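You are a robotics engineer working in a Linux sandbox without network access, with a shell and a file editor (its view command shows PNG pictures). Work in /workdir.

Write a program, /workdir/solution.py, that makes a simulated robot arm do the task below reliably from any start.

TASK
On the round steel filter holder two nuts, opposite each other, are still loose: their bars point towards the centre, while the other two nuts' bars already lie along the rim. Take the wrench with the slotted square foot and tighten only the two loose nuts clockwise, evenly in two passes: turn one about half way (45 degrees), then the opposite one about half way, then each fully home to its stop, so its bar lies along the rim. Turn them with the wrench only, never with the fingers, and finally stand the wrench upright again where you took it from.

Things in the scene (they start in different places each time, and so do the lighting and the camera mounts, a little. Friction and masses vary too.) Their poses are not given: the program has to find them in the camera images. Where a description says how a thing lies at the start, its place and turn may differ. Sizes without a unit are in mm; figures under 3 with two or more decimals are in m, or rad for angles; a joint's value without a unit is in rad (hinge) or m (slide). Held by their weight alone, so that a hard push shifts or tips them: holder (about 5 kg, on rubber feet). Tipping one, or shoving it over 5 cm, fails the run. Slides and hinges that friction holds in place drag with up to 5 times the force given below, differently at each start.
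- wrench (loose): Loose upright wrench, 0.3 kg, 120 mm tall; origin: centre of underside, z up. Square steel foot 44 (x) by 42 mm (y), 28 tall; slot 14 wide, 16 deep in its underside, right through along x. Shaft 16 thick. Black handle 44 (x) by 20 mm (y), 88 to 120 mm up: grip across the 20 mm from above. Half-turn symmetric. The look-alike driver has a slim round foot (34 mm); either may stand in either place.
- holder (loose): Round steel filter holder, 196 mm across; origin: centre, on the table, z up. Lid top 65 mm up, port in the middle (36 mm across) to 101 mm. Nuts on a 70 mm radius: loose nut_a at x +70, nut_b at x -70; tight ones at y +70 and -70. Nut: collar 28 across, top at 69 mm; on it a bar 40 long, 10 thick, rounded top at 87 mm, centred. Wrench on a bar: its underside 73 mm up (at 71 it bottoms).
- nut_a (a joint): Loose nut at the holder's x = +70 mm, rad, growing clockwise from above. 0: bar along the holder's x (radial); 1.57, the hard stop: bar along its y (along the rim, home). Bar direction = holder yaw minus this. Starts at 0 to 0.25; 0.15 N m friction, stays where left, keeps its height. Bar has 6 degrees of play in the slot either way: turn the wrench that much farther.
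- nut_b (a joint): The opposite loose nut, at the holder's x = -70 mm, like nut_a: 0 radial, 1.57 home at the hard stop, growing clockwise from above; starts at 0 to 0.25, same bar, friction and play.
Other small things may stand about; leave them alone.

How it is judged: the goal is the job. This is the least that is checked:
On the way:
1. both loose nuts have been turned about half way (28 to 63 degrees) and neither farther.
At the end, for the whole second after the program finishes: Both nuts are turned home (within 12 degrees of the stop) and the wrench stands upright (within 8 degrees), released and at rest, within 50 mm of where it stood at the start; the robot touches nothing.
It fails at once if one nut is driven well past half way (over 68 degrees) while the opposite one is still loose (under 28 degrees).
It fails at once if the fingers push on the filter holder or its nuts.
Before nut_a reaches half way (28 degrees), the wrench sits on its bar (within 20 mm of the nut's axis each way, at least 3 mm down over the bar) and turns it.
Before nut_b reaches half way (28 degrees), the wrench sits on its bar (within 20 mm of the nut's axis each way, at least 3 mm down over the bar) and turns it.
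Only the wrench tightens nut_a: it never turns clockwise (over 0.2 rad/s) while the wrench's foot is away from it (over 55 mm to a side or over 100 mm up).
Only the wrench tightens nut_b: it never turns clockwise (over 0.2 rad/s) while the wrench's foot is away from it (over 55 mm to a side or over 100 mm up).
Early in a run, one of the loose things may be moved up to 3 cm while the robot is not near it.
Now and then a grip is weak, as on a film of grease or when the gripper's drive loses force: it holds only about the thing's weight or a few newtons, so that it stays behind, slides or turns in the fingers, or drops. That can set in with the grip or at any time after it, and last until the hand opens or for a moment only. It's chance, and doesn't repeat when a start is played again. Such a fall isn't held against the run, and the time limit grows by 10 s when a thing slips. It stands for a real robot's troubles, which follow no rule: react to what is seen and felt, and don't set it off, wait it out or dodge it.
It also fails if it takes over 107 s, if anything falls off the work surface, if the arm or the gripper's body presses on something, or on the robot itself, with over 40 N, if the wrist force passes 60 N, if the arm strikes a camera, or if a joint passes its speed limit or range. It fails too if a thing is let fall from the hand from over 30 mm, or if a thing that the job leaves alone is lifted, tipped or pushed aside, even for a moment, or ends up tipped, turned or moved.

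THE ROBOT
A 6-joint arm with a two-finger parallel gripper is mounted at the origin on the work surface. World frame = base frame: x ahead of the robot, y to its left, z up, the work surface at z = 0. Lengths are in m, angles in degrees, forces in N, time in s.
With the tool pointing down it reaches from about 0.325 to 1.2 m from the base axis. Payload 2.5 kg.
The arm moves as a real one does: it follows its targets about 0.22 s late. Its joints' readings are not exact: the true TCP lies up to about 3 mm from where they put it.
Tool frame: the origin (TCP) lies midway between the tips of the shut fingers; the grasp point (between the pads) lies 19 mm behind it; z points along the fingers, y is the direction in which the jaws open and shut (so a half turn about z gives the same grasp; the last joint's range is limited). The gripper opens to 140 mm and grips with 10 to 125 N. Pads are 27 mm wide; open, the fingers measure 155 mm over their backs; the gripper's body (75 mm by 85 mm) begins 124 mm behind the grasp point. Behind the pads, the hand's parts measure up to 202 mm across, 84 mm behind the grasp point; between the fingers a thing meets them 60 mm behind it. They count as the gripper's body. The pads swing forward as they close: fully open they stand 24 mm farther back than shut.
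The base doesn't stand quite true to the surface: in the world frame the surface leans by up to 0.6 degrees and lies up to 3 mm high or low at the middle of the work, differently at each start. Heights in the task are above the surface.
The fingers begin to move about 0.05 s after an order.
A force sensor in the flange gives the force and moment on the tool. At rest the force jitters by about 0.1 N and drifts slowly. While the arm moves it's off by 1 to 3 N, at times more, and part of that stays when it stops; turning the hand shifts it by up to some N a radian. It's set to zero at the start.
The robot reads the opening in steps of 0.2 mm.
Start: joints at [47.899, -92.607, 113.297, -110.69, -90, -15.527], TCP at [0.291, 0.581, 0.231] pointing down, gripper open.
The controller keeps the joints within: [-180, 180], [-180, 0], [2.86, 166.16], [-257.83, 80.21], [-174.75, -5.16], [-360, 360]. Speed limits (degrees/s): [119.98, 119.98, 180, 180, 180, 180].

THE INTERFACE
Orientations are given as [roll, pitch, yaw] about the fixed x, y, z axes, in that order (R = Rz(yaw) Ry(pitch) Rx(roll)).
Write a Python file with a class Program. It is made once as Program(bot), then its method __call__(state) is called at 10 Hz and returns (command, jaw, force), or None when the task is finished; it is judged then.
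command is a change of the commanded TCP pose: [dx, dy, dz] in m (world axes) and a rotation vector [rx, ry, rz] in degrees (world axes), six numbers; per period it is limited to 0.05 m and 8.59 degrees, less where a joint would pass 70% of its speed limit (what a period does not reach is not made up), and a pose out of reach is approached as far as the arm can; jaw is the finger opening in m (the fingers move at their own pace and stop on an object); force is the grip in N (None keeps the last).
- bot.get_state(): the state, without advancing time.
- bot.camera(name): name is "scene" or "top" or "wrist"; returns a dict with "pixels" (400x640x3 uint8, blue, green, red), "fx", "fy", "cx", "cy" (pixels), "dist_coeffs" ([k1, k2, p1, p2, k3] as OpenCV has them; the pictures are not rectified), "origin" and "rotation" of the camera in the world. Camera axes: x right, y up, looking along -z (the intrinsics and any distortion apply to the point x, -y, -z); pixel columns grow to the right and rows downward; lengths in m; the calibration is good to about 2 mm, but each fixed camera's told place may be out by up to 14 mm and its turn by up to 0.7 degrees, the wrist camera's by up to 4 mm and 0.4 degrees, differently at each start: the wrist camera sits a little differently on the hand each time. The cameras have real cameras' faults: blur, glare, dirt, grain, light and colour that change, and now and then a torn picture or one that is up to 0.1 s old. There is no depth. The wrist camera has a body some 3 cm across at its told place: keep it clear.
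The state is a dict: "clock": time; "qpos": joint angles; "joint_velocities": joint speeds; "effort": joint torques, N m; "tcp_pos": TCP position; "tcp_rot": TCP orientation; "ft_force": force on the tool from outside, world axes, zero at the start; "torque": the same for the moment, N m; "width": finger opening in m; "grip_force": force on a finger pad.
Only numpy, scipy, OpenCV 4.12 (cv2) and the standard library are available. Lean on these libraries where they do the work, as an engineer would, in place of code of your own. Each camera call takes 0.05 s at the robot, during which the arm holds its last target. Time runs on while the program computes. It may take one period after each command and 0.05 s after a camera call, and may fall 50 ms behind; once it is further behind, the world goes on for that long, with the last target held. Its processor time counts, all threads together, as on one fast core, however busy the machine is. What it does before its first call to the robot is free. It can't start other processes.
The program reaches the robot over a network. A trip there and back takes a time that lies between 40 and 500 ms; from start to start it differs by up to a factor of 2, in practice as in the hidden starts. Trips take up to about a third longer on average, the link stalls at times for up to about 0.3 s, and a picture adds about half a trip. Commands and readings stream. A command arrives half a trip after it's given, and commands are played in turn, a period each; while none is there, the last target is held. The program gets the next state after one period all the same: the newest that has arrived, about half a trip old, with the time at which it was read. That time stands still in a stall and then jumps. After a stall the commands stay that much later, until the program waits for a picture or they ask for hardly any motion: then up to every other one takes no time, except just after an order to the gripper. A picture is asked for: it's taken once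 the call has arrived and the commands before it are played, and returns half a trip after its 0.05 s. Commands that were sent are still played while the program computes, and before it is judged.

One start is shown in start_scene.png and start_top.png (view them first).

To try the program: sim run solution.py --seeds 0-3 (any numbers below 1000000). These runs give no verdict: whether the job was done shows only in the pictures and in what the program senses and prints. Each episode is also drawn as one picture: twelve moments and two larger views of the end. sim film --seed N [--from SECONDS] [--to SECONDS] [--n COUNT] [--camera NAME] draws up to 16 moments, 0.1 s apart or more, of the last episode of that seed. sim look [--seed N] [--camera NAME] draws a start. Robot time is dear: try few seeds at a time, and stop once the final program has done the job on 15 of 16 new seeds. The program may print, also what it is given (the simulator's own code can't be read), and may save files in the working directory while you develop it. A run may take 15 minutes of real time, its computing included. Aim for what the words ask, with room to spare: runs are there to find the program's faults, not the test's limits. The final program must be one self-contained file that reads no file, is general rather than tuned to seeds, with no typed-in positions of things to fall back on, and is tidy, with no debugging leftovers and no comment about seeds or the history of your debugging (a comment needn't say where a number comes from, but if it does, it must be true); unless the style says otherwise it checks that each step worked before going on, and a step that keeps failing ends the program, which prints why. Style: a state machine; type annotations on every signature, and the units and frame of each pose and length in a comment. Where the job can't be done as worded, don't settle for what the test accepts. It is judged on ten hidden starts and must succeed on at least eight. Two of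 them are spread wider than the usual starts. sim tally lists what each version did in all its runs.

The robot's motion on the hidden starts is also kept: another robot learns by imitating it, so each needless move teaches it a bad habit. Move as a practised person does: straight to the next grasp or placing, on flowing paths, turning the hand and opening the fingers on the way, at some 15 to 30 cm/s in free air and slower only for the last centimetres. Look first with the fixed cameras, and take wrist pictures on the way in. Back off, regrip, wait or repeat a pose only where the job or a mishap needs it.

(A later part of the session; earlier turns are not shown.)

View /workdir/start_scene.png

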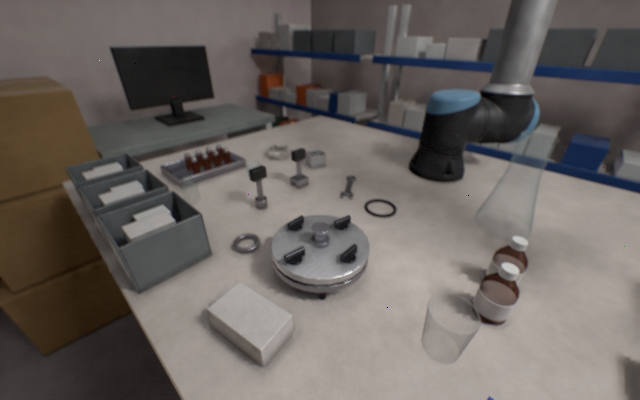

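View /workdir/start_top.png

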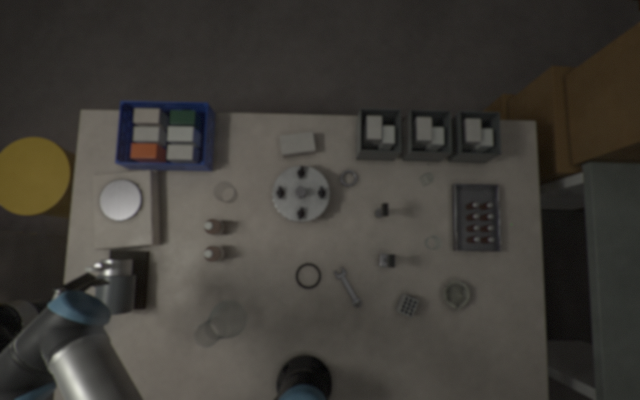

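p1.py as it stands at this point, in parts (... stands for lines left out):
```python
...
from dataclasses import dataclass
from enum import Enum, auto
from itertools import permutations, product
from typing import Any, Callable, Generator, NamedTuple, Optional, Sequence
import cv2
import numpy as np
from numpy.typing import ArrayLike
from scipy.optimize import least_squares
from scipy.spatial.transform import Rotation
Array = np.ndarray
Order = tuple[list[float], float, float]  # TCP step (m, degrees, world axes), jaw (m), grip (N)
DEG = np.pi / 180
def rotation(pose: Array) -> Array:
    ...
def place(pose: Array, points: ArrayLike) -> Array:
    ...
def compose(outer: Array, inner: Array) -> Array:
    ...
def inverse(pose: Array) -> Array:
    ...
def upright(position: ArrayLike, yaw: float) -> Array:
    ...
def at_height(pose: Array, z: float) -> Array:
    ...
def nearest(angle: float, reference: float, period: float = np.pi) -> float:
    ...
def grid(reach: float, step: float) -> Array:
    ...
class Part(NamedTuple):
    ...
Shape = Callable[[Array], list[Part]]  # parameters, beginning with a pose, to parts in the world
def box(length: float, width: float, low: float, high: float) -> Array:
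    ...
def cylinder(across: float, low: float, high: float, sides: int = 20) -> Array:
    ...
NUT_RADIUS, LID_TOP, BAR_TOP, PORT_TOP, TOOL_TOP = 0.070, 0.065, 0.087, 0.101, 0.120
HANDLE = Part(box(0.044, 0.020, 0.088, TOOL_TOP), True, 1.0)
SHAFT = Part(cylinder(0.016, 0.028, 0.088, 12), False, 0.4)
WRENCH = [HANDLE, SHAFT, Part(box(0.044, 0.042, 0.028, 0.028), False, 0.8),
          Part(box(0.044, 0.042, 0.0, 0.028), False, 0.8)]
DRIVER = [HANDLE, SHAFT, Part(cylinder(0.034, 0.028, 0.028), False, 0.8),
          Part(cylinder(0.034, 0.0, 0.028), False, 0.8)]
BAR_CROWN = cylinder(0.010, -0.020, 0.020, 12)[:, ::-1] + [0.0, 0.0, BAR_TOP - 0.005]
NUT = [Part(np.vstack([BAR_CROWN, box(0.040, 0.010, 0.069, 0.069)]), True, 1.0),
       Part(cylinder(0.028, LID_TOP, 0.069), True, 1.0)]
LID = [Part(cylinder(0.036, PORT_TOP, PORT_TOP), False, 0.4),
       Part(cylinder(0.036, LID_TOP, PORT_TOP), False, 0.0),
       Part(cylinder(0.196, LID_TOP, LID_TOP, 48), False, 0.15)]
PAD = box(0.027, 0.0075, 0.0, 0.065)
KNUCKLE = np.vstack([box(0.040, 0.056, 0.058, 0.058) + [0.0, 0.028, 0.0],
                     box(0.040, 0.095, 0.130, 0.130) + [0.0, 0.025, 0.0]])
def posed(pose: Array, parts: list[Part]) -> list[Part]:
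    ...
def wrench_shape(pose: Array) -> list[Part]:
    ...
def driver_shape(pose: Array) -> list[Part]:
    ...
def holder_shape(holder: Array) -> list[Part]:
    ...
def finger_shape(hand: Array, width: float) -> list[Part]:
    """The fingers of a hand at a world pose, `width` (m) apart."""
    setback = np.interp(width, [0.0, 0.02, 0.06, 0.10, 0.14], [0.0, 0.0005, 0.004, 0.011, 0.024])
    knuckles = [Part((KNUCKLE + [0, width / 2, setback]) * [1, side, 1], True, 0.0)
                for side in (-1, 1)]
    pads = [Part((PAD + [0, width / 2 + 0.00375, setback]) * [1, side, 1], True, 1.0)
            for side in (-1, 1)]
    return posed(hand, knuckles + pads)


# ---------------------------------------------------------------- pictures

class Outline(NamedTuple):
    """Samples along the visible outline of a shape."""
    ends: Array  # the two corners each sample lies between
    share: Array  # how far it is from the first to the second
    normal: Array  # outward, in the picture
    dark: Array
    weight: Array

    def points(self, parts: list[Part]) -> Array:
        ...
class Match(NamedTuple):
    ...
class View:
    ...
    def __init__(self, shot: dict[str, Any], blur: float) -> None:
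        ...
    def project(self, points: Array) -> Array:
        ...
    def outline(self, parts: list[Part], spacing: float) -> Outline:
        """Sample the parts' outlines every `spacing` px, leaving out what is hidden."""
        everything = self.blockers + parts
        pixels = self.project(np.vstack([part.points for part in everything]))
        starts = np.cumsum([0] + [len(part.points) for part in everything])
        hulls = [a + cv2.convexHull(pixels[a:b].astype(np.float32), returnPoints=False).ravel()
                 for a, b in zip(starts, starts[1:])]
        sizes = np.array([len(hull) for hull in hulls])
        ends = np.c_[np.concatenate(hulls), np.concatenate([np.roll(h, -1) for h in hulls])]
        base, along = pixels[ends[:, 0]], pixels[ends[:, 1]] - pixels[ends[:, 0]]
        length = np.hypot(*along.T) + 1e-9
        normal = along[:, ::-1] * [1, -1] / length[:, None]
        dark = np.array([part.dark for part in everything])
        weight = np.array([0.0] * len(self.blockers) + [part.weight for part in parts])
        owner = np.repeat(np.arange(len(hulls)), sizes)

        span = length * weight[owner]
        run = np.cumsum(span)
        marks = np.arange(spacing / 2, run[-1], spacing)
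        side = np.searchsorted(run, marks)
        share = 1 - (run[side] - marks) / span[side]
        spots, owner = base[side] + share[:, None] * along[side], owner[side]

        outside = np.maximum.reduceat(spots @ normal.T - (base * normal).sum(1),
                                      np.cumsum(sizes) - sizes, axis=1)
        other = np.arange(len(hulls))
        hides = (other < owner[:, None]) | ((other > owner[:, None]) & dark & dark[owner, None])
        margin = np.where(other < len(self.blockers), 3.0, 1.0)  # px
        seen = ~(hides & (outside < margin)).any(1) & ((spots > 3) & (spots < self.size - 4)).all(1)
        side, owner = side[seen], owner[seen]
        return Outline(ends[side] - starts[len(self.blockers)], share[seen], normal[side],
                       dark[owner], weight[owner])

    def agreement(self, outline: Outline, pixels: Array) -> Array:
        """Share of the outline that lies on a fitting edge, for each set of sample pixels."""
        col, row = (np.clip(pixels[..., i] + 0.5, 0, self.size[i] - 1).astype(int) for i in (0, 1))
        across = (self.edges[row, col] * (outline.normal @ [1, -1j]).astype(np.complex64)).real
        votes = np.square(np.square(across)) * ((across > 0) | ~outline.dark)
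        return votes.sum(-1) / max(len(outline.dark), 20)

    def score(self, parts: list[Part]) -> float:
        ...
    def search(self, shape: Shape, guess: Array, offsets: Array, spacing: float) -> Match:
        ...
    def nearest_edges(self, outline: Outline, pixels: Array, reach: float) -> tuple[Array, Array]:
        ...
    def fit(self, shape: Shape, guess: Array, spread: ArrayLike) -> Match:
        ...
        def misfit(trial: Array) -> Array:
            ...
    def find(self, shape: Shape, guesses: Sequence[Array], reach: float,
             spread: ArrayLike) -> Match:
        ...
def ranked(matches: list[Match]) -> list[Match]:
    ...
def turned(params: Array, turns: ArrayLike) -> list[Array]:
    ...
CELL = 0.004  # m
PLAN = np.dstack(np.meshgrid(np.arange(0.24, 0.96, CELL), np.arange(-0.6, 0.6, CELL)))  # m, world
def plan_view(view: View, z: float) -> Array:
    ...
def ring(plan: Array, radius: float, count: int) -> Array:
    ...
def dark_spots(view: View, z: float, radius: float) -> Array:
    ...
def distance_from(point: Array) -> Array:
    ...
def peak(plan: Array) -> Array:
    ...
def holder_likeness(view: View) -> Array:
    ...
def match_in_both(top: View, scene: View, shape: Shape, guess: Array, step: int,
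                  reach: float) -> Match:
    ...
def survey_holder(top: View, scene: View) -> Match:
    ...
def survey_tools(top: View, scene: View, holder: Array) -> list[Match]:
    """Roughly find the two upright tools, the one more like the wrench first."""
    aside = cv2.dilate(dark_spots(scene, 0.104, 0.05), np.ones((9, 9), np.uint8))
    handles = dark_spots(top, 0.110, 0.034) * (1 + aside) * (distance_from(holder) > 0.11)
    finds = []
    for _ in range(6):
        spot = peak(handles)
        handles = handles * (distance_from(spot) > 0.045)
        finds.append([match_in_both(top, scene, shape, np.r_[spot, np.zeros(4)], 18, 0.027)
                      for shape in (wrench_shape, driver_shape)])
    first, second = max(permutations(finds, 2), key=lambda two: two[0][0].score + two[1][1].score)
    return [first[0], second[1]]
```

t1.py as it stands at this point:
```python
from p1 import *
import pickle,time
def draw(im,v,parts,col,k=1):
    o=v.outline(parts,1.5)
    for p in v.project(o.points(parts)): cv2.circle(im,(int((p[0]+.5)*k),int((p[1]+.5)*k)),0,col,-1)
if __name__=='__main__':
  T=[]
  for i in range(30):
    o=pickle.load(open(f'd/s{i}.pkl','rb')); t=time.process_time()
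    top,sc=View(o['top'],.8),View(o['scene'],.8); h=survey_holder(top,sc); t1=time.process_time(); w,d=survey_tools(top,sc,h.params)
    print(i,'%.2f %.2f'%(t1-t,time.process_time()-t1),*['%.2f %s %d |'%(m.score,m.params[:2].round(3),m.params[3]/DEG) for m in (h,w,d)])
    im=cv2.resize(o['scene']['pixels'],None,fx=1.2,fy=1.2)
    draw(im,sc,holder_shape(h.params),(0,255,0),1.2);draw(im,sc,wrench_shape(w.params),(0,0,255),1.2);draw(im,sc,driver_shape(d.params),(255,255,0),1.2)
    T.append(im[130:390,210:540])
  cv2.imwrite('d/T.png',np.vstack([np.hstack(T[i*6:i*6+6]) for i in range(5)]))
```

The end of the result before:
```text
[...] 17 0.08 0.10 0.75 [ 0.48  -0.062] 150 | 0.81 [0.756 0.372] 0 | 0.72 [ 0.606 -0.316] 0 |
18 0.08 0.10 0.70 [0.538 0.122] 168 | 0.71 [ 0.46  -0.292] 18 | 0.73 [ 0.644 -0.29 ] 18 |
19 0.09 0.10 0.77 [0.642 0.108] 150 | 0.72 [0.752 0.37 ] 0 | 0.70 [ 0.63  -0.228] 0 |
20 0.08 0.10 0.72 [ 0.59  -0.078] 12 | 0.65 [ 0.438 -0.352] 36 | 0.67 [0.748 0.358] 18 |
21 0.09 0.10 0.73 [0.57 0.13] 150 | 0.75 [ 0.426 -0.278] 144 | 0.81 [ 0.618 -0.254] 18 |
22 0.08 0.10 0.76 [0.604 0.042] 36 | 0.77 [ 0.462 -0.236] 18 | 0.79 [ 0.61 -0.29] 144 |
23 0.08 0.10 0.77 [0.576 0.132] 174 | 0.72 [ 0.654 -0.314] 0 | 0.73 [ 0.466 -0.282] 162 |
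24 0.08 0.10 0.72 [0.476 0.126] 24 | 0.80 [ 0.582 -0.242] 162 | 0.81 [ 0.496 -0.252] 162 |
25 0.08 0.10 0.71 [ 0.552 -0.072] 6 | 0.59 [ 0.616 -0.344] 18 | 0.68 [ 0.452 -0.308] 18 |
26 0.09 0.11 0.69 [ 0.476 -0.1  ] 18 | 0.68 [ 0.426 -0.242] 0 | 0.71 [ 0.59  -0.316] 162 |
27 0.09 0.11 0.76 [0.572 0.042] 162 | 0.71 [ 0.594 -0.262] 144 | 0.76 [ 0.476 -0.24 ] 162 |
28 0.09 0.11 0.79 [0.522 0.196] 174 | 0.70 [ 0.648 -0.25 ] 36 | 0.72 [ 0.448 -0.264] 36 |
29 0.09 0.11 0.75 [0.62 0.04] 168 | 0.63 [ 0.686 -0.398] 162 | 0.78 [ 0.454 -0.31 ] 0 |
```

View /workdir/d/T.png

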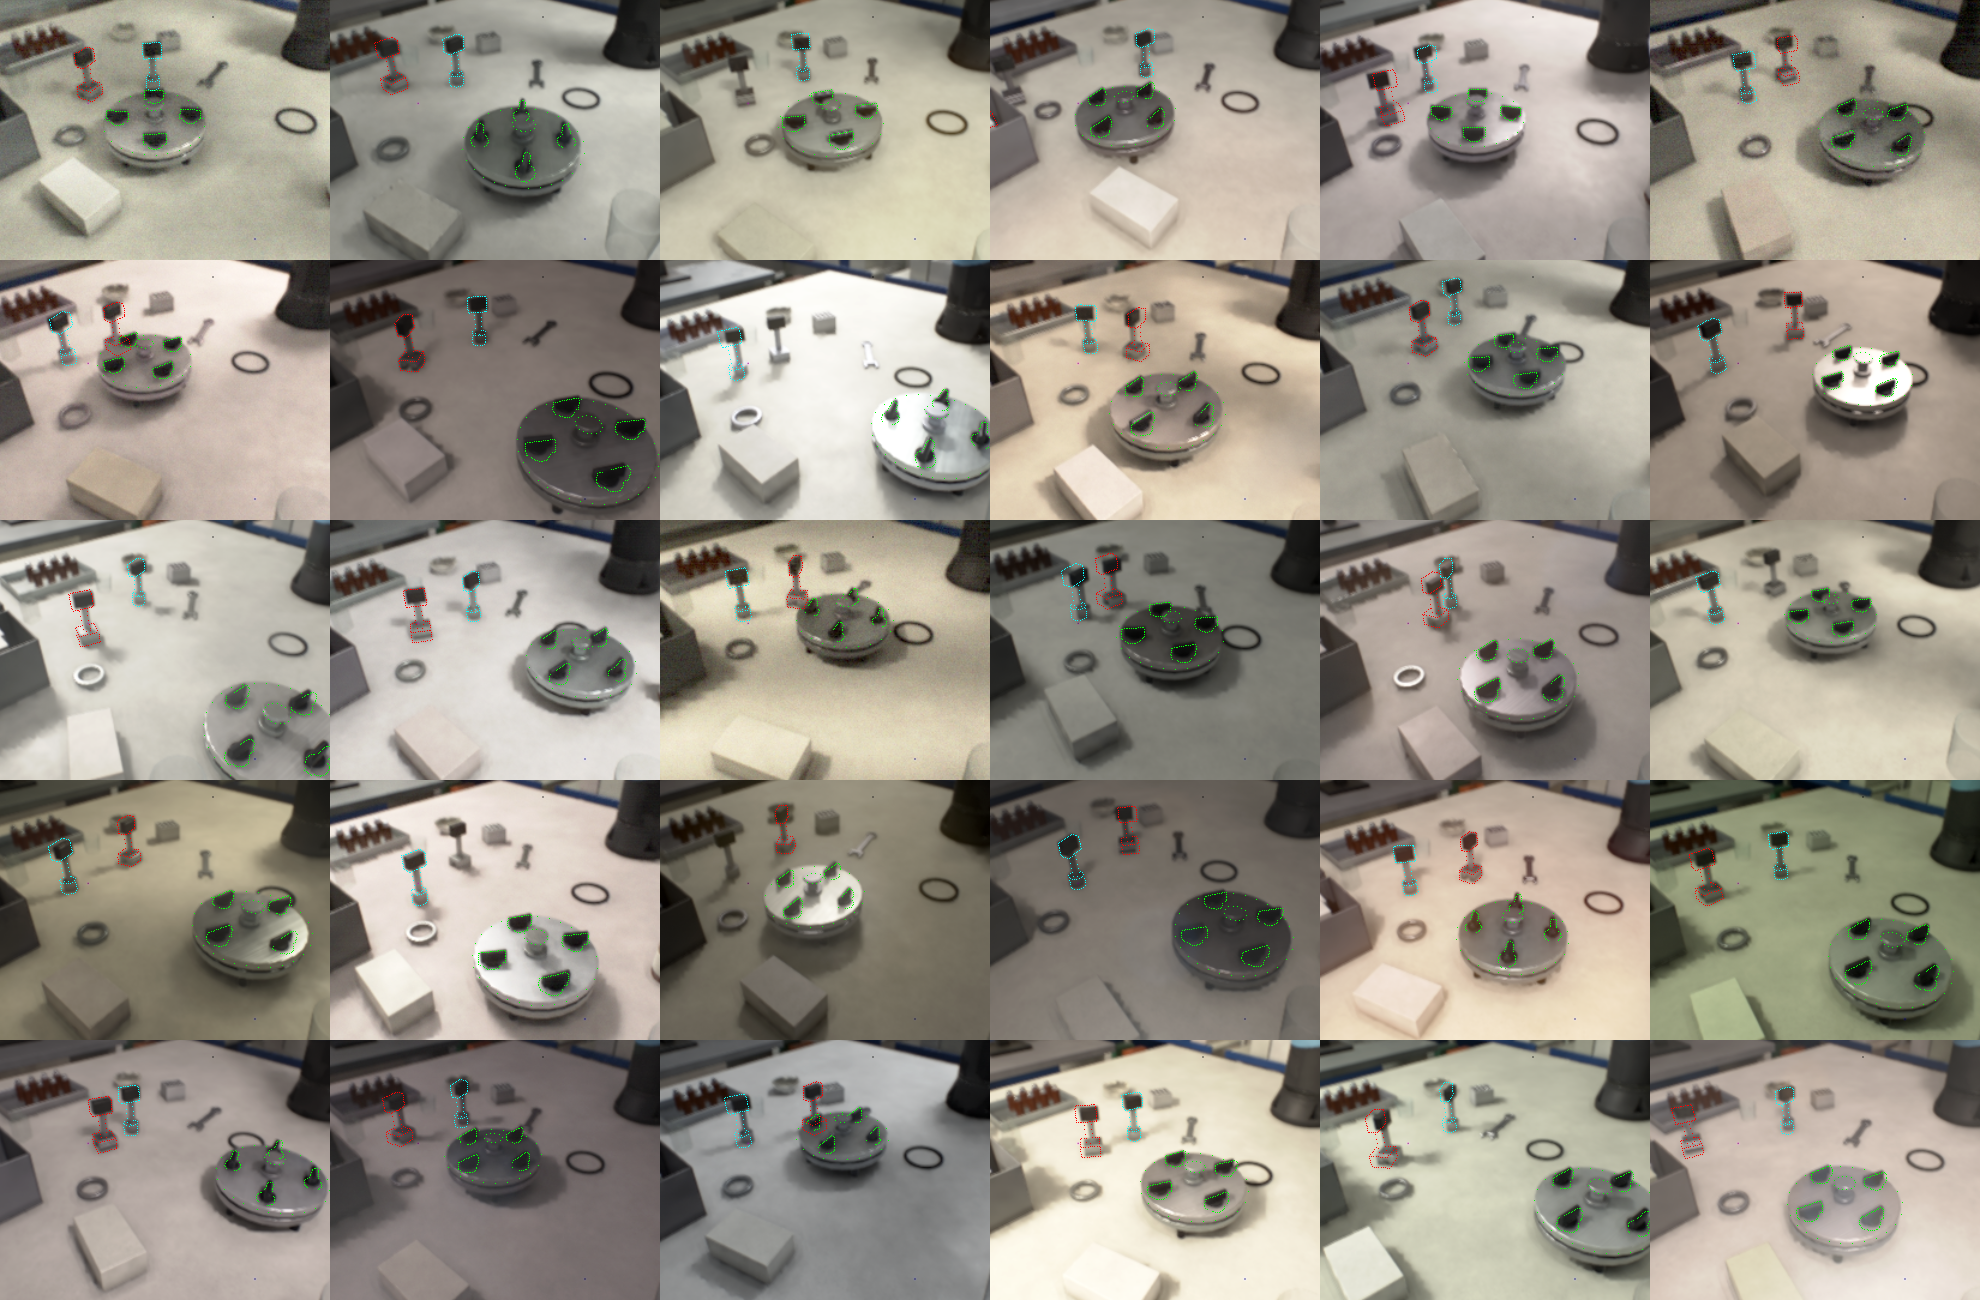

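```bash
cd /workdir; python3 - <<'E'
s=open('p1.py').read()
s=s.replace("""    dark: Array
    weight: Array

""","""    dark: Array
    unseen: int  # samples beyond the picture or behind a blocker

""")
s=s.replace("""        seen = ~(hides & (outside < margin)).any(1) & ((spots > 3) & (spots < self.size - 4)).all(1)
        side, owner = side[seen], owner[seen]
""","""        hidden = hides & (outside < margin)
        exposed = ~hidden[:, len(self.blockers):].any(1)
        seen = ~hidden.any(1) & ((spots > 3) & (spots < self.size - 4)).all(1)
        side, owner = side[seen], owner[seen]
""")
s=s.replace("dark[owner], weight[owner])","dark[owner], int(exposed.sum() - seen.sum()))")
s=s.replace("max(len(outline.dark), 20)","max(len(outline.dark) + 0.5 * outline.unseen, 1)")
s=s.replace("for _ in range(6):\n        spot","for _ in range(18):\n        spot")
open('p1.py','w').write(s)
E
export OMP_NUM_THREADS=1 OPENBLAS_NUM_THREADS=1; python3 t1.py
cat > t2.py <<'E'
from t1 import *
np.set_printoptions(precision=2,suppress=True,linewidth=200)
def hand_of(st):
    R=Rotation.from_euler('xyz',st['tcp_rot'],degrees=True).as_matrix()*[1,-1,-1]; return np.r_[st['tcp_pos'],Rotation.from_matrix(R).as_euler('ZYX')]
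def fing(c,st):
    v=View(c,1.2); h=hand_of(st); f=lambda p:finger_shape(p,st['width'])
    m=v.search(f,h,grid(.009,.001),3); m=v.fit(f,m.params,[.004,.004,.004,.5*DEG,0,0])
    d=compose(inverse(h),m.params); return np.r_[m.score,d[:3]*1e3,d[3:]/DEG]
if __name__=='__main__':
  A=np.array([fing(o['wrist'],o['st']) for o in (pickle.load(open(f'd/s{i}.pkl','rb')) for i in range(30))]); print(A.mean(0),A.std(0),A.min(0),A.max(0))
  T=[]
  for i in (0,1,2,3,5,6,7,8):
    sh=pickle.load(open(f'd/e{i}.pkl','rb'))[0]; o=pickle.load(open(f'd/s{i}.pkl','rb'))
    top,sc=View(o['top'],.8),View(o['scene'],.8); h=survey_holder(top,sc); w,d=survey_tools(top,sc,h.params)
    print(i,[fing(sh[k],sh[k]['st'])[:5] for k in (0,2,4)])
    for k in (1,2,3,4):
        t=time.process_time();v=View(sh[k],1.2); v.blockers=finger_shape(hand_of(sh[k]['st']),.06); im=sh[k]['pixels'].copy(); out=[]
        m=v.find(holder_shape,turned(h.params,[-8,0,8]),.05,[.01,.01,.004,.1,0,0,.2,.2]); draw(im,v,holder_shape(m.params),(0,255,0)); out.append('%.2f %s %s'%(m.score,(m.params[:3]*1e3).round(1),(m.params[[3,6,7]]/DEG).round(1)));t1=time.process_time()
        for g in (w,d):
            a=v.find(wrench_shape,turned(g.params,range(0,180,12)),.05,[.01,.01,.003,.2,0,0]); b=v.fit(driver_shape,a.params,[.01,.01,.003,.2,0,0])
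            draw(im,v,wrench_shape(a.params) if a.score>b.score else driver_shape(b.params),(0,0,255)); p=a.params if g is w else b.params
            out.append('%.2f/%.2f %s %.1f'%(a.score,b.score,(p[:3]*1e3).round(1),p[3]/DEG%180))
        print('  ',k,'%.2f %.2f'%(t1-t,time.process_time()-t1),' | '.join(out))
        if k==2:T.append(im)
  T.append(im); cv2.imwrite('d/W.png',np.vstack([np.hstack(T[i*3:i*3+3]) for i in range(3)]))
E
python3 t2.py
```

View /workdir/d/W.png

```text
0 0.11 0.31 0.72 [ 0.6  -0.05] 138 | 0.70 [ 0.59  -0.298] 18 | 0.75 [ 0.452 -0.218] 144 |
1 0.10 0.32 0.72 [0.596 0.06 ] 42 | 0.68 [ 0.588 -0.34 ] 0 | 0.78 [ 0.472 -0.25 ] 0 |
2 0.09 0.32 0.70 [ 0.6   -0.032] 150 | 0.68 [ 0.628 -0.304] 144 | 0.78 [ 0.454 -0.286] 144 |
3 0.10 0.33 0.77 [ 0.624 -0.106] 12 | 0.63 [ 0.726 -0.402] 162 | 0.79 [ 0.414 -0.27 ] 0 |
4 0.10 0.34 0.72 [ 0.562 -0.05 ] 132 | 0.69 [ 0.636 -0.258] 162 | 0.75 [ 0.486 -0.302] 0 |
5 0.10 0.33 0.71 [0.532 0.034] 174 | 0.71 [ 0.462 -0.3  ] 162 | 0.77 [ 0.594 -0.29 ] 162 |
6 0.10 0.34 0.74 [ 0.556 -0.116] 168 | 0.65 [ 0.512 -0.27 ] 0 | 0.75 [ 0.628 -0.312] 18 |
7 0.10 0.34 0.73 [0.606 0.154] 150 | 0.73 [ 0.618 -0.294] 36 | 0.79 [ 0.438 -0.264] 144 |
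8 0.10 0.33 0.72 [0.562 0.166] 18 | 0.65 [ 0.502 -0.302] 162 | 0.66 [ 0.616 -0.314] 162 |
9 0.10 0.33 0.71 [0.628 0.028] 12 | 0.70 [ 0.482 -0.22 ] 18 | 0.76 [ 0.552 -0.326] 126 |
10 0.10 0.33 0.73 [ 0.528 -0.022] 150 | 0.73 [ 0.576 -0.27 ] 18 | 0.77 [ 0.434 -0.332] 0 |
11 0.09 0.33 0.74 [0.488 0.02 ] 168 | 0.61 [ 0.402 -0.288] 144 | 0.78 [ 0.64  -0.286] 18 |
12 0.10 0.32 0.75 [0.616 0.212] 174 | 0.71 [ 0.648 -0.248] 162 | 0.66 [ 0.456 -0.304] 18 |
13 0.10 0.32 0.76 [0.514 0.122] 0 | 0.73 [ 0.604 -0.244] 144 | 0.76 [ 0.466 -0.21 ] 18 |
14 0.09 0.31 0.70 [ 0.52  -0.056] 29 | 0.67 [ 0.486 -0.25 ] 36 | 0.71 [ 0.62  -0.288] 162 |
15 0.10 0.34 0.72 [ 0.552 -0.024] 150 | 0.68 [ 0.498 -0.272] 0 | 0.71 [ 0.586 -0.274] 18 |
16 0.10 0.34 0.75 [0.624 0.056] 0 | 0.62 [ 0.552 -0.26 ] 18 | 0.60 [ 0.476 -0.3  ] 36 |
17 0.10 0.33 0.75 [ 0.48  -0.062] 150 | 0.74 [ 0.424 -0.31 ] 0 | 0.72 [ 0.606 -0.316] 0 |
18 0.11 0.33 0.70 [0.538 0.122] 168 | 0.71 [ 0.46  -0.292] 18 | 0.73 [ 0.644 -0.29 ] 18 |
19 0.10 0.31 0.77 [0.642 0.108] 150 | 0.69 [ 0.456 -0.294] 0 | 0.70 [ 0.63  -0.228] 0 |
20 0.10 0.31 0.72 [ 0.59  -0.078] 12 | 0.65 [ 0.438 -0.352] 36 | 0.66 [ 0.622 -0.344] 0 |
21 0.09 0.32 0.73 [0.57 0.13] 150 | 0.75 [ 0.426 -0.278] 144 | 0.81 [ 0.618 -0.254] 18 |
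22 0.10 0.32 0.76 [0.604 0.042] 36 | 0.77 [ 0.462 -0.236] 18 | 0.79 [ 0.61 -0.29] 144 |
23 0.10 0.33 0.77 [0.576 0.132] 174 | 0.72 [ 0.654 -0.314] 0 | 0.73 [ 0.466 -0.282] 162 |
24 0.10 0.34 0.72 [0.476 0.126] 24 | 0.80 [ 0.582 -0.242] 162 | 0.81 [ 0.496 -0.252] 162 |
25 0.10 0.33 0.71 [ 0.552 -0.072] 6 | 0.59 [ 0.616 -0.344] 18 | 0.68 [ 0.452 -0.308] 18 |
26 0.10 0.34 0.69 [ 0.476 -0.1  ] 18 | 0.68 [ 0.426 -0.242] 0 | 0.71 [ 0.59  -0.316] 162 |
27 0.10 0.32 0.76 [0.572 0.042] 162 | 0.71 [ 0.594 -0.262] 144 | 0.76 [ 0.476 -0.24 ] 162 |
28 0.10 0.32 0.79 [0.522 0.196] 174 | 0.70 [ 0.648 -0.25 ] 36 | 0.72 [ 0.448 -0.264] 36 |
29 0.10 0.34 0.75 [0.62 0.04] 168 | 0.63 [ 0.686 -0.398] 162 | 0.78 [ 0.454 -0.31 ] 0 |
[ 0.91 -1.76 -0.17  0.97  0.14  0.   -0.  ] [0.01 1.74 1.65 1.71 0.19 0.   0.  ] [ 0.89 -4.49 -3.24 -2.67 -0.2  -0.   -0.  ] [0.93 1.97 3.43 3.65 0.5  0.   0.  ]
0 [array([ 0.91, -3.47, -1.33,  1.88,  0.41]), array([ 0.93, -3.43, -1.04,  1.82,  0.36]), array([ 0.79, -2.6 , -0.9 ,  2.25,  0.32])]
   1 0.03 0.06 0.74 [596.6 -45.3   4.7] [139.1  11.1  -0.2] | 0.78/0.62 [ 595.5 -291.     3.6] 9.7 | 0.00/0.00 [ 419. -251.    0.] 60.0
   2 0.04 0.05 0.76 [596.3 -45.    5.1] [139.3  11.4   0. ] | 0.83/0.67 [ 595.5 -289.6    7.1] 9.9 | 0.00/0.00 [ 416. -245.    0.] 144.0
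   3 0.03 0.08 0.26 [594.5 -43.   -0.3] [139.1   7.2   7.2] | 0.47/0.22 [ 594.  -291.5   -2.6] 9.6 | 0.62/0.77 [ 450.4 -213.8   -3.1] 150.1
   4 0.05 0.07 0.26 [594.6 -41.4  -0.9] [139.4   7.2   7.2] | 0.36/0.09 [ 593.  -291.6    0.4] 99.9 | 0.55/0.73 [ 451.1 -213.6   -3.3] 150.4
1 [array([ 0.91, -2.91,  2.27,  0.82,  0.31]), array([ 0.85, -3.02,  2.53,  1.  ,  0.19]), array([ 0.93, -3.61,  3.73, -0.9 ,  0.23])]
   1 0.03 0.07 0.54 [584.2  49.3   0.8] [41.6  7.2  4.7] | 0.38/0.19 [ 585.  -349.7    1.7] 5.2 | 0.59/0.78 [ 467.7 -264.2   -1.5] 179.4
   2 0.03 0.08 0.56 [584.   49.5   0.9] [41.6  7.2  4.5] | 0.48/0.19 [ 585.8 -356.5    1.9] 5.0 | 0.60/0.77 [ 467.3 -264.7   -3.1] 179.8
   3 0.06 0.08 0.05 [583.1  13.5   0.2] [42.2  7.2 12.2] | 0.55/0.47 [ 583.9 -357.8   -0.6] 5.0 | 0.55/0.69 [ 460.7 -262.6   -0. ] 179.1
   4 0.01 0.08 0.00 [584.  12.   0.] [34.   7.2  7.2] | 0.47/0.45 [ 584.5 -357.    -0.5] 5.0 | 0.55/0.68 [ 465.3 -262.6   -1.9] 179.3
2 [array([ 0.92, -4.13, -1.23, -0.63, -0.14]), array([ 0.91, -4.63, -0.43, -2.12, -0.16]), array([ 0.94, -3.67,  0.03, -2.11, -0.15])]
   1 0.03 0.05 0.76 [585.7 -42.5  -0.6] [149.9   6.1   9.8] | 0.73/0.60 [ 620.2 -316.7   -0.6] 151.9 | 0.00/0.00 [ 436. -310.    0.] 168.0
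   2 0.03 0.05 0.80 [585.5 -42.2  -0.8] [150.1   6.1   9.9] | 0.72/0.60 [ 620.1 -316.7   -1.2] 152.1 | 0.00/0.00 [ 436. -310.    0.] 168.0
   3 0.04 0.06 0.21 [583.3 -44.3   0.8] [149.6   7.2   7.2] | 0.00/0.00 [ 622. -337.    0.] 36.0 | 0.47/0.64 [ 439.9 -298.8   -6.1] 140.4
   4 0.06 0.05 0.11 [577.1 -39.6   0.4] [155.5   7.2   7.2] | 0.00/0.00 [ 616. -352.    0.] 144.0 | 0.49/0.71 [ 439.6 -298.7   -7. ] 140.7
3 [array([ 0.92, -1.14, -0.33,  2.31,  0.24]), array([ 0.85, -1.05, -0.15,  2.42,  0.24]), array([ 0.9 , -1.7 ,  0.84,  0.35,  0.17])]
   1 0.05 0.05 0.21 [ 618.7 -106.1   -4.1] [13.4  7.2 10.6] | 0.00/0.00 [ 714. -450.    0.] 162.0 | 0.59/0.83 [ 413.8 -272.2   -1.5] 178.2
   2 0.05 0.04 0.21 [ 617.8 -106.1   -1.2] [12.8  7.2  9.4] | 0.00/0.00 [ 714. -450.    0.] 162.0 | 0.59/0.83 [ 413.8 -271.8   -0.6] 178.6
   3 0.04 0.04 0.08 [ 614.5 -112.1   -1. ] [11.4  7.2  8.9] | 0.00/0.00 [ 714. -450.    0.] 162.0 | 0.53/0.75 [ 411.3 -272.5   -2.7] 178.2
   4 0.06 0.04 0.07 [ 615.2 -114.2    0.6] [11.4  7.2  6.5] | 0.00/0.00 [ 714. -450.    0.] 162.0 | 0.59/0.84 [ 410.6 -272.4   -4.9] 178.7
5 [array([ 0.91,  1.76, -1.49, -1.31, -0.07]), array([ 0.81,  1.66, -0.81, -1.17, -0.35]), array([ 0.94,  0.89, -0.39, -3.43, -0.02])]
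   1 0.03 0.08 0.67 [529.6  33.8  -0.8] [176.   11.9  13.8] | 0.45/0.28 [ 465.8 -307.8   -2. ] 171.3 | 0.61/0.83 [ 599.  -291.9   -1.2] 169.8
   2 0.03 0.08 0.63 [529.4  33.9  -1.1] [176.1  13.4  13.9] | 0.51/0.35 [ 465.  -308.7   -4.6] 171.1 | 0.61/0.82 [ 598.9 -291.5   -0.3] 170.0
   3 0.01 0.05 0.00 [520. -14.   0.] [166.    7.2   7.2] | 0.06/0.00 [ 419.5 -296.    -0.3] 61.0 | 0.58/0.82 [ 599.1 -293.6    1.7] 169.7
   4 0.01 0.05 0.00 [520. -14.   0.] [166.    7.2   7.2] | 0.00/0.00 [ 474. -318.    0.] 18.0 | 0.54/0.71 [ 598.9 -293.9    0.5] 170.0
6 [array([ 0.91, -1.6 , -1.6 ,  3.25,  0.27]), array([ 0.79, -5.87,  1.87, -7.63,  0.02]), array([ 0.9 , -2.68, -0.04,  1.23,  0.24])]
   1 0.04 0.08 0.77 [ 552.8 -115.3    6.4] [169.   11.6  13.6] | 0.36/0.15 [ 515.2 -274.7   -1.4] 95.2 | 0.62/0.74 [ 630.1 -314.7    3.5] 12.4
   2 0.04 0.07 0.78 [ 552.5 -115.2    6.1] [169.2  11.8  14.2] | 0.30/0.21 [ 509.7 -274.    -1.5] 5.3 | 0.62/0.73 [ 629.9 -314.9    2.5] 12.6
   3 0.05 0.07 0.28 [ 549.6 -111.6    0.9] [167.6   7.2  13.1] | 0.67/0.41 [ 505.5 -271.6   -2.2] 4.6 | 0.59/0.65 [ 625.7 -314.7   -3.2] 11.5
   4 0.05 0.07 0.20 [ 548.8 -111.7   -0.1] [168.4   7.2  14.9] | 0.70/0.54 [ 505.2 -271.8   -1.8] 4.9 | 0.46/0.55 [ 624.9 -314.3   -4.6] 12.1
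7 [array([ 0.91, -1.67,  0.52,  1.47,  0.35]), array([ 0.94, -2.84,  1.64, -1.53,  0.33]), array([ 0.83, -1.51,  2.06, -1.  ,  0.22])]
   1 0.05 0.05 0.30 [602.5 154.2   1.5] [148.2   7.2  10. ] | 0.73/0.64 [ 625.3 -294.1    3.5] 32.5 | 0.00/0.00 [ 420. -276.    0.] 36.0
   2 0.05 0.06 0.25 [602.1 155.6  -0.5] [148.1   7.2   7.2] | 0.71/0.61 [ 625.1 -293.7    4. ] 32.5 | 0.00/0.00 [ 390. -258.    0.] 0.0
   3 0.01 0.04 0.00 [594. 106.   0.] [142.    7.2   7.2] | 0.00/0.00 [ 606. -342.    0.] 36.0 | 0.61/0.74 [ 437.3 -266.4   -1. ] 154.1
   4 0.01 0.04 0.00 [594. 106.   0.] [142.    7.2   7.2] | 0.00/0.00 [ 606. -342.    0.] 36.0 | 0.54/0.67 [ 434.4 -264.4    1.4] 154.4
8 [array([ 0.89, -2.22,  0.67,  1.05, -0.15]), array([ 0.93, -3.09,  1.79, -1.88, -0.06]), array([ 0.91, -3.21,  2.52, -0.41, -0.03])]
   1 0.05 0.07 0.14 [543.8 167.5  -0.3] [18.5  7.2  7.2] | 0.36/0.16 [ 492.6 -296.8   -0. ] 71.5 | 0.70/0.78 [ 604.1 -309.7    1.9] 158.5
   2 0.03 0.07 0.00 [550. 169.   0.] [10.   7.2  7.2] | 0.38/0.11 [ 490.2 -300.5    0.4] 161.3 | 0.71/0.77 [ 604.1 -309.6    1.9] 158.7
   3 0.01 0.06 0.00 [550. 118.   0.] [10.   7.2  7.2] | 0.52/0.36 [ 488.7 -298.5   -0.2] 160.9 | 0.64/0.78 [ 602.2 -309.9   -1.3] 158.6
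   4 0.01 0.07 0.00 [550. 118.   0.] [10.   7.2  7.2] | 0.19/0.06 [ 493.9 -307.5   -0.2] 3.3 | 0.58/0.78 [ 600.6 -309.3   -7.2] 158.9
```

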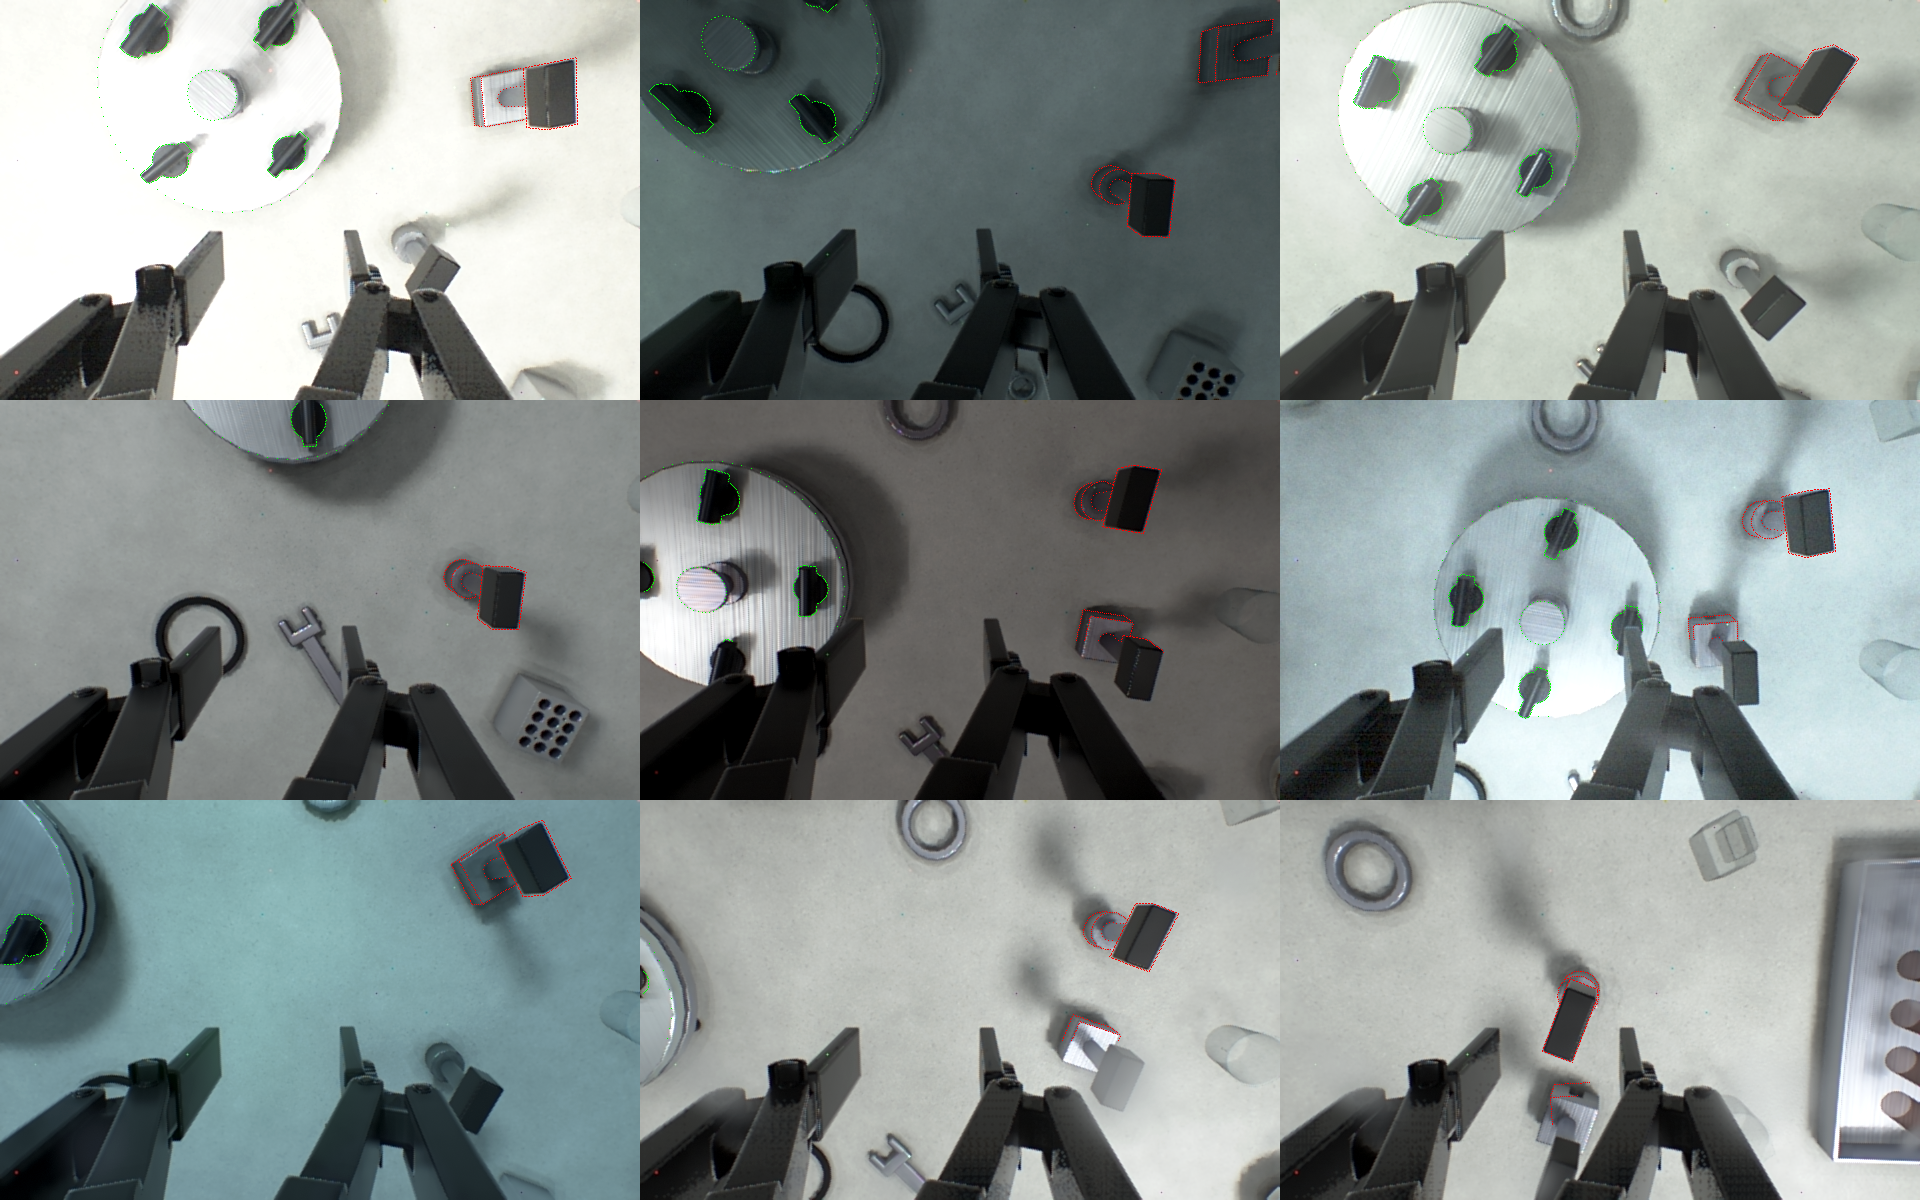

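```bash
cd /workdir; python3 - <<'E'
s=open('p1.py').read()
a=s.index("KNUCKLE ="); b=s.index("def posed")
s=s[:a]+"""KNUCKLE = np.vstack([box(0.028, 0.022, 0.058, 0.058) + [0.0, 0.011, 0.0],
                     box(0.038, 0.036, 0.085, 0.085) + [0.0, 0.014, 0.0],
                     box(0.040, 0.055, 0.135, 0.135) + [0.0, 0.008, 0.0]])


"""+s[b:]
s=s.replace("[0.0, 0.0005, 0.004, 0.011, 0.024]","[0.0, 0.0, 0.003, 0.010, 0.024]")
open('p1.py','w').write(s)
E
cat > p2.py <<'E'


# ---------------------------------------------------------------- the wrist camera

class WristCamera:
    """The wrist camera, with its told mount corrected by where it sees the fingers."""

    def __init__(self, bot: Any, hand: Array, width: float) -> None:
        """Calibrate on a hand at rest at a world pose, its fingers `width` (m) apart."""
        self.bot = bot
        self.eye = View(bot.camera("wrist"), 1.2)  # kept in the hand frame
        self.eye.origin = place(inverse(hand), self.eye.origin)
        self.eye.axes = rotation(hand).T @ self.eye.axes
        self.fingers = self.eye.find(lambda pose: finger_shape(pose, width), [np.zeros(6)], 0.0091,
                                     [0.004, 0.004, 0.003, 0.5 * DEG, 0, 0])

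    def look(self) -> tuple[View, Array]:
        """Take a picture; also returns the hand's world pose at that moment."""
        view = View(self.bot.camera("wrist"), 1.2)
        turn = view.axes @ self.eye.axes.T
        hand = np.r_[view.origin - turn @ self.eye.origin,
                     Rotation.from_matrix(turn).as_euler("ZYX")]
        mount = compose(hand, inverse(self.fingers.params))
        view.origin, view.axes = place(mount, self.eye.origin), rotation(mount) @ self.eye.axes
        return view, hand

    def vantage(self, start: Array, goal: Array, sights: Array, blockers: list[Part],
                aslant: float = 0.0) -> Array:
        """The hand pose, level with `goal` and least out of the way from `start`, with a free view.

        Poses and `sights`, the points to be seen, are in the world; `blockers` in the hand frame.
        The camera keeps `aslant` (m) to one side of the sights.
        """
        free = np.pad(np.ones(self.eye.size[::-1] - 2, np.uint8), 1)
        for part in blockers:
            cv2.fillConvexPoly(free, cv2.convexHull(self.eye.project(part.points).astype("i4")), 0)
        room = cv2.distanceTransform(free, cv2.DIST_L2, 3)
        spots = goal[:3] + np.pad(grid(0.18, 0.01), ((0, 0), (0, 1)))
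        local = (sights - spots[:, None]) @ rotation(goal)
        pixels = np.clip(self.eye.project(local), 0, self.eye.size - 1).astype(int)
        cramped = np.maximum(1 - room[pixels[..., 1], pixels[..., 0]] / 50, 0)
        aside = np.linalg.norm((local.mean(1) - self.eye.origin)[:, :2], axis=1)
        cost = (np.hypot(*(spots - start[:3])[:, :2].T) + 1.1 * np.hypot(*(spots - goal[:3])[:, :2].T)
                + 0.3 * (cramped ** 2).sum(1) + 3 * np.maximum(aslant - aside, 0)
                + (np.hypot(*spots[:, :2].T) < 0.36))
        return np.r_[spots[cost.argmin()], goal[3:]]


# ---------------------------------------------------------------- the arm

PERIOD = 0.1  # s
TRAVEL, NEAR, CREEP = 0.28, 0.12, 0.03  # m/s
ACCELERATION = 0.6  # m/s^2
METRIC = np.array([1, 1, 1, 0.21, 0.21, 0.21])  # m of path per m or rad of pose

Motion = Generator[Order, None, bool]  # yields orders; True if it ran to its end
Guard = Callable[[], bool]


class Leg(NamedTuple):
    """One straight piece of a path."""
    pose: Array  # of the hand at its end, world
    speed: float = TRAVEL  # m/s
    blend: float = 0.0  # m before its end at which the path starts to curve into the next leg


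def trajectory(start: Array, legs: Sequence[Leg]) -> Array:
    """Hand poses (world), one a period, along legs with rounded corners, from rest to rest."""
    corners = np.array([start] + [leg.pose for leg in legs]) * METRIC
    points, limits = [corners[:1]], [[0.0]]
    share = np.linspace(0, 1, 41)[1:, None]
    for i, leg in enumerate(legs, 1):
        here, corner = points[-1][-1], corners[i]
        back, on = here - corner, corners[min(i + 1, len(legs))] - corner
        enter = corner + back * min(1.0, leg.blend / (np.linalg.norm(back) + 1e-9))
        last = i + 1 >= len(legs) or legs[i].blend == 0
        leave = corner + on * min(1.0 if last else 0.5, leg.blend / (np.linalg.norm(on) + 1e-9))
        points += [here + share * (enter - here),
                   corner + (1 - share) ** 2 * (enter - corner) + share ** 2 * (leave - corner)]
        limits.append(np.full(2 * len(share), leg.speed))
    path, speed = np.vstack(points), np.concatenate(limits)
    distinct = np.r_[True, np.linalg.norm(np.diff(path, axis=0), axis=1) > 1e-7]
    path, speed = path[distinct], speed[distinct]
    if len(path) < 3:
        return corners[-1:] / METRIC
    gaps = np.linalg.norm(np.diff(path, axis=0), axis=1)
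    bend = np.linalg.norm(np.diff(np.diff(path, axis=0) / gaps[:, None], axis=0), axis=1)
    speed[1:-1] = np.minimum(speed[1:-1], np.sqrt(ACCELERATION * (gaps[1:] + gaps[:-1])
                                                  / (bend + 1e-9)))
    speed[-1] = 0.0
    along = np.r_[0, np.cumsum(gaps)]
    speed = np.sqrt((speed ** 2 + 2 * ACCELERATION * np.abs(along - along[:, None])).min(1))
    clock = np.r_[0, np.cumsum(2 * gaps / (speed[1:] + speed[:-1]))]
    ticks = np.linspace(0, clock[-1], int(np.ceil(clock[-1] / PERIOD)) + 1)[1:]
    return np.array([np.interp(ticks, clock, column) for column in path.T]).T / METRIC


class Arm:
    """Keeps the commanded hand pose and the newest readings, and turns paths into orders."""

    def __init__(self, state: dict[str, Any]) -> None:
        self.loads: list[Array] = []
        self.read(state)
        self.target = self.hand.copy()  # commanded hand pose, world
        self.jaw = self.width  # m
        self.grip = 40.0  # N

    def read(self, state: dict[str, Any]) -> None:
        """Take in the robot's state."""
        tool = Rotation.from_euler("xyz", state["tcp_rot"], degrees=True).as_matrix()
        angles = Rotation.from_matrix(tool * [1, -1, -1]).as_euler("ZYX")
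        self.hand = np.r_[state["tcp_pos"], angles]  # measured hand pose, world
        self.width = float(state["width"])  # m
        self.squeeze = float(state["grip_force"])  # N
        self.load = np.r_[state["ft_force"], state["torque"]]  # N and N m, world axes
        self.loads = self.loads[-4:] + [self.load]

    def usual_load(self) -> Array:
        """The load (N and N m, world axes) over the last half second."""
        return np.median(self.loads, axis=0)

    def order(self, pose: Array) -> Order:
        """The order that takes the commanded hand pose to `pose` (world) in one period."""
        turn = Rotation.from_matrix(rotation(pose) @ rotation(self.target).T)
        step = np.r_[pose[:3] - self.target[:3], turn.as_rotvec(degrees=True)]
        self.target = pose.copy()
        return step.tolist(), self.jaw, self.grip

    def move(self, legs: Sequence[Leg], stop: Optional[Guard] = None) -> Motion:
        """Follow a path, unless `stop` breaks it off."""
        for pose in trajectory(self.target, legs):
            if stop and stop():
                return False
            yield self.order(pose)
        return True

    def wait(self, done: Guard, seconds: float, stop: Optional[Guard] = None) -> Motion:
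        """Hold the target until `done`, for at most `seconds`, unless `stop` breaks it off."""
        for _ in range(round(seconds / PERIOD)):
            if stop and stop():
                return False
            if done():
                return True
            yield self.order(self.target)
        return False

    def within(self, distance: float) -> bool:
        """Whether the hand has come within a distance (m) of its target."""
        gap = self.target - self.hand
        gap[3] = nearest(gap[3], 0.0, 2 * np.pi)
        return bool(np.linalg.norm(gap * METRIC) < distance)
E
cat > p3.py <<'E'


# ---------------------------------------------------------------- the job

HALF, HOME, PLAY = 45 * DEG, 90 * DEG, 6 * DEG
GRIP_HEIGHT = 0.078
SEATED, HOP, CARRY = 0.074, 0.118, 0.135
OPEN = 0.056
GENTLE, FIRM = 25.0, 70.0

class Program:
    def __init__(self, bot):
        self.bot = bot
        self.arm = Arm(bot.get_state())
        self.orders = self.run()
    def __call__(self, state):
        self.arm.read(state)
        return next(self.orders, None)
    def hand_for(self, wrench):
        h = compose(wrench, inverse(self.held)); h[3]=nearest(h[3],wrench[3],2*np.pi); return h
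    def nut_pose(self, nut, yaw):
        return upright(place(self.holder, [(1-2*nut)*NUT_RADIUS,0,SEATED]), nearest(self.holder[3]-self.holder[6+nut], yaw))
    def run(self):
        arm=self.arm
        top, scene = View(self.bot.camera("top"), .8), View(self.bot.camera("scene"), .8)
        self.camera = cam = WristCamera(self.bot, arm.hand, arm.width)
        self.holder = survey_holder(top, scene).params
        w = survey_tools(top, scene, self.holder)[0].params
        w[3]=nearest(w[3],0.3)
        arm.jaw=OPEN
        look=cam.vantage(arm.target, at_height(w,.18), place(w,[[0,0,0],[0,0,.12]]), finger_shape(np.zeros(6),OPEN), .07)
        via=(arm.target+look)/2; via[:2]*=np.hypot(*arm.target[:2])/np.hypot(*via[:2]); via[2]=arm.target[2]
        self.step='approach'
        yield from arm.move([Leg(via,blend=.5),Leg(look)])
        for k in range(2):
            v,hand=cam.look(); v.blockers=finger_shape(hand,OPEN)
            m=v.find(wrench_shape,turned(w,range(-84,90,12)),.055,[.01,.01,.003,.2,0,0]); print(m)
        w=home=m.params
        self.held=np.array([0,0,-GRIP_HEIGHT,0,0,0]); g=self.hand_for(w)
        self.step='grasp'
        yield from arm.move([Leg(at_height(g,.17),blend=.1),Leg(at_height(g,.13)),Leg(g,NEAR)])
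        yield from arm.wait(lambda:arm.within(.012),1)
        arm.jaw=0.; arm.grip=FIRM
        yield from arm.wait(lambda:arm.squeeze>20,2)
        nut=min((0,1),key=lambda n:np.linalg.norm(self.nut_pose(n,0)[:2]-w[:2]))
        goal=self.hand_for(at_height(self.nut_pose(nut,w[3]+.35),CARRY))
        sights=place(self.holder,[[.07,0,.08],[-.07,0,.08],[0,.07,.08],[0,-.07,.08]])
        look=cam.vantage(g,goal,sights,finger_shape(np.zeros(6),.02)+wrench_shape(self.held))
        self.step='carry'
        yield from arm.move([Leg(at_height(g,goal[2]),blend=.03),Leg(look)])
        for k in range(2):
            v,hand=cam.look(); v.blockers=finger_shape(hand,.02)
            a=v.fit(lambda p:wrench_shape(compose(hand,p)),self.held,[.004,.001,.004,.01,.03,.005])
            v.blockers+=wrench_shape(compose(hand,a.params))
            m=v.find(holder_shape,turned(self.holder,[-8,0,8]),.055,[.01,.01,.004,.1,0,0,.2,.2]); print(a,m)
        self.holder=m.params; self.held[:2]=a.params[:2]
        yaw=look[3]
        for k in range(4):
            n=(nut+k)%2; seat=self.nut_pose(n,yaw); z=self.holder[2]
            self.step='seat'
            legs=[Leg(at_height(arm.target,z+HOP+GRIP_HEIGHT),blend=.025)] if k else []
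            arm.grip=GENTLE if k>1 else FIRM
            f0=arm.usual_load(); stop=lambda:np.linalg.norm((arm.load-f0)[:3])>12
            ok=yield from arm.move(legs+[Leg(self.hand_for(at_height(seat,z+HOP)),blend=.025),Leg(self.hand_for(at_height(seat,z+.092))),Leg(self.hand_for(seat),CREEP)],stop if not k else None)
            yield from arm.wait(lambda:arm.within(.003),1)
            if not ok: return
            arm.grip=FIRM
            self.step='turn'
            goal=HALF if k<2 else HOME
            end=seat.copy(); end[3]-=goal-self.holder[6+n]+PLAY+(2*DEG if k>1 else 0)
            mid=end.copy(); mid[3]+=8*DEG
            yield from arm.move([Leg(self.hand_for(mid),.16),Leg(self.hand_for(end),.16 if k<2 else .03)])
            yield from arm.wait(lambda:arm.within(.001),1)
            self.step='free'
            end[3]+=PLAY+(2*DEG if k>1 else 0); self.holder[6+n]=goal; yaw=end[3]
            yield from arm.move([Leg(self.hand_for(end))])
        self.step='back'
        home[3]=nearest(home[3],yaw); g=self.hand_for(home)
        yield from arm.move([Leg(at_height(arm.target,CARRY+GRIP_HEIGHT),blend=.03),Leg(at_height(g,CARRY+GRIP_HEIGHT),blend=.03),Leg(at_height(g,g[2]+.01)),Leg(g,CREEP)])
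        yield from arm.wait(lambda:arm.within(.001),1)
        arm.jaw=OPEN
        yield from arm.wait(lambda:arm.width>.04,1)
        yield from arm.move([Leg(at_height(g,.16))])
        cam.look()
E
cat > wrap.py <<'E'


import pickle as _pk, os as _os
np.set_printoptions(precision=4,suppress=True,linewidth=200)
_P=Program
class _Bot:
    def __init__(s,b): s.b=b; s.shots=[]
    def get_state(s): return s.b.get_state()
    def camera(s,n):
        c=s.b.camera(n); s.shots.append(dict(c,name=n,st=s.b.get_state())); return c
class Program:
    def __init__(s,bot): s.b=_Bot(bot); s.p=_P(s.b); s.f=None; s.n=0
    def __call__(s,st):
        r=s.p(st)
        if 'fault' in globals() and r is not None: r=fault(s.p,st,r)
        if s.f is None:
            fn='d/r_%d.pkl'%(abs(s.b.shots[0]['origin'][0]*1e9)%1e6); print(fn); s.f=open(fn,'wb')
        _pk.dump((st,s.p.arm.target.copy(),str(getattr(s.p,'step','')),r,s.b.shots[s.n:]),s.f); s.f.flush(); s.n=len(s.b.shots)
        return r
E
cat > go.sh <<'E'
cat p1.py p2.py p3.py > solution.py; cat solution.py wrap.py $2 > dev.py
sim run dev.py --seeds $1 > d/run.log; cat d/run.log >> d/all.log; grep -v -e 'd/r_' -e 'printed:' d/run.log | sed 's/(forces smoothed.*limit)//'
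python3 - <<'P'
import re,os
for s,f in re.findall(r'seed (\d+):.*?(d/r_\d+.pkl)',open('d/run.log').read(),re.S): os.rename(f,f'd/r{s}.pkl')
P
E
cat > lg.py <<'E'
import pickle,sys,numpy as np
def load(s):
    f=open(f'd/r{s}.pkl','rb'); L=[]
    while 1:
        try: L.append(pickle.load(f))
        except Exception: return L
if __name__=='__main__':
  for st,t,step,r,sh in load(sys.argv[1]):
    if float(sys.argv[2])<=st['clock']<=float(sys.argv[3]):
        a=np.radians(st['tcp_rot'][2]); R=np.array([[np.cos(a),np.sin(a),0],[-np.sin(a),np.cos(a),0],[0,0,1]])
        print('%5.2f %-8s'%(st['clock'],step.split('.')[-1][:8]),'cmd %.1f %.1f %.1f %.1f'%(*t[:3]*1e3,np.degrees(t[3])),'| %.1f %.1f %.1f %.1f'%(*st['tcp_pos']*1e3,st['tcp_rot'][2]),'| F %.1f %.1f %.1f'%tuple(R@st['ft_force']),'T %.2f %.2f %.2f'%tuple(R@st['torque']),'w %.1f g %.0f'%(st['width']*1e3,st['grip_force']),'PIC'*len(sh))
E
bash go.sh 0; python3 lg.py 0 6 50
```

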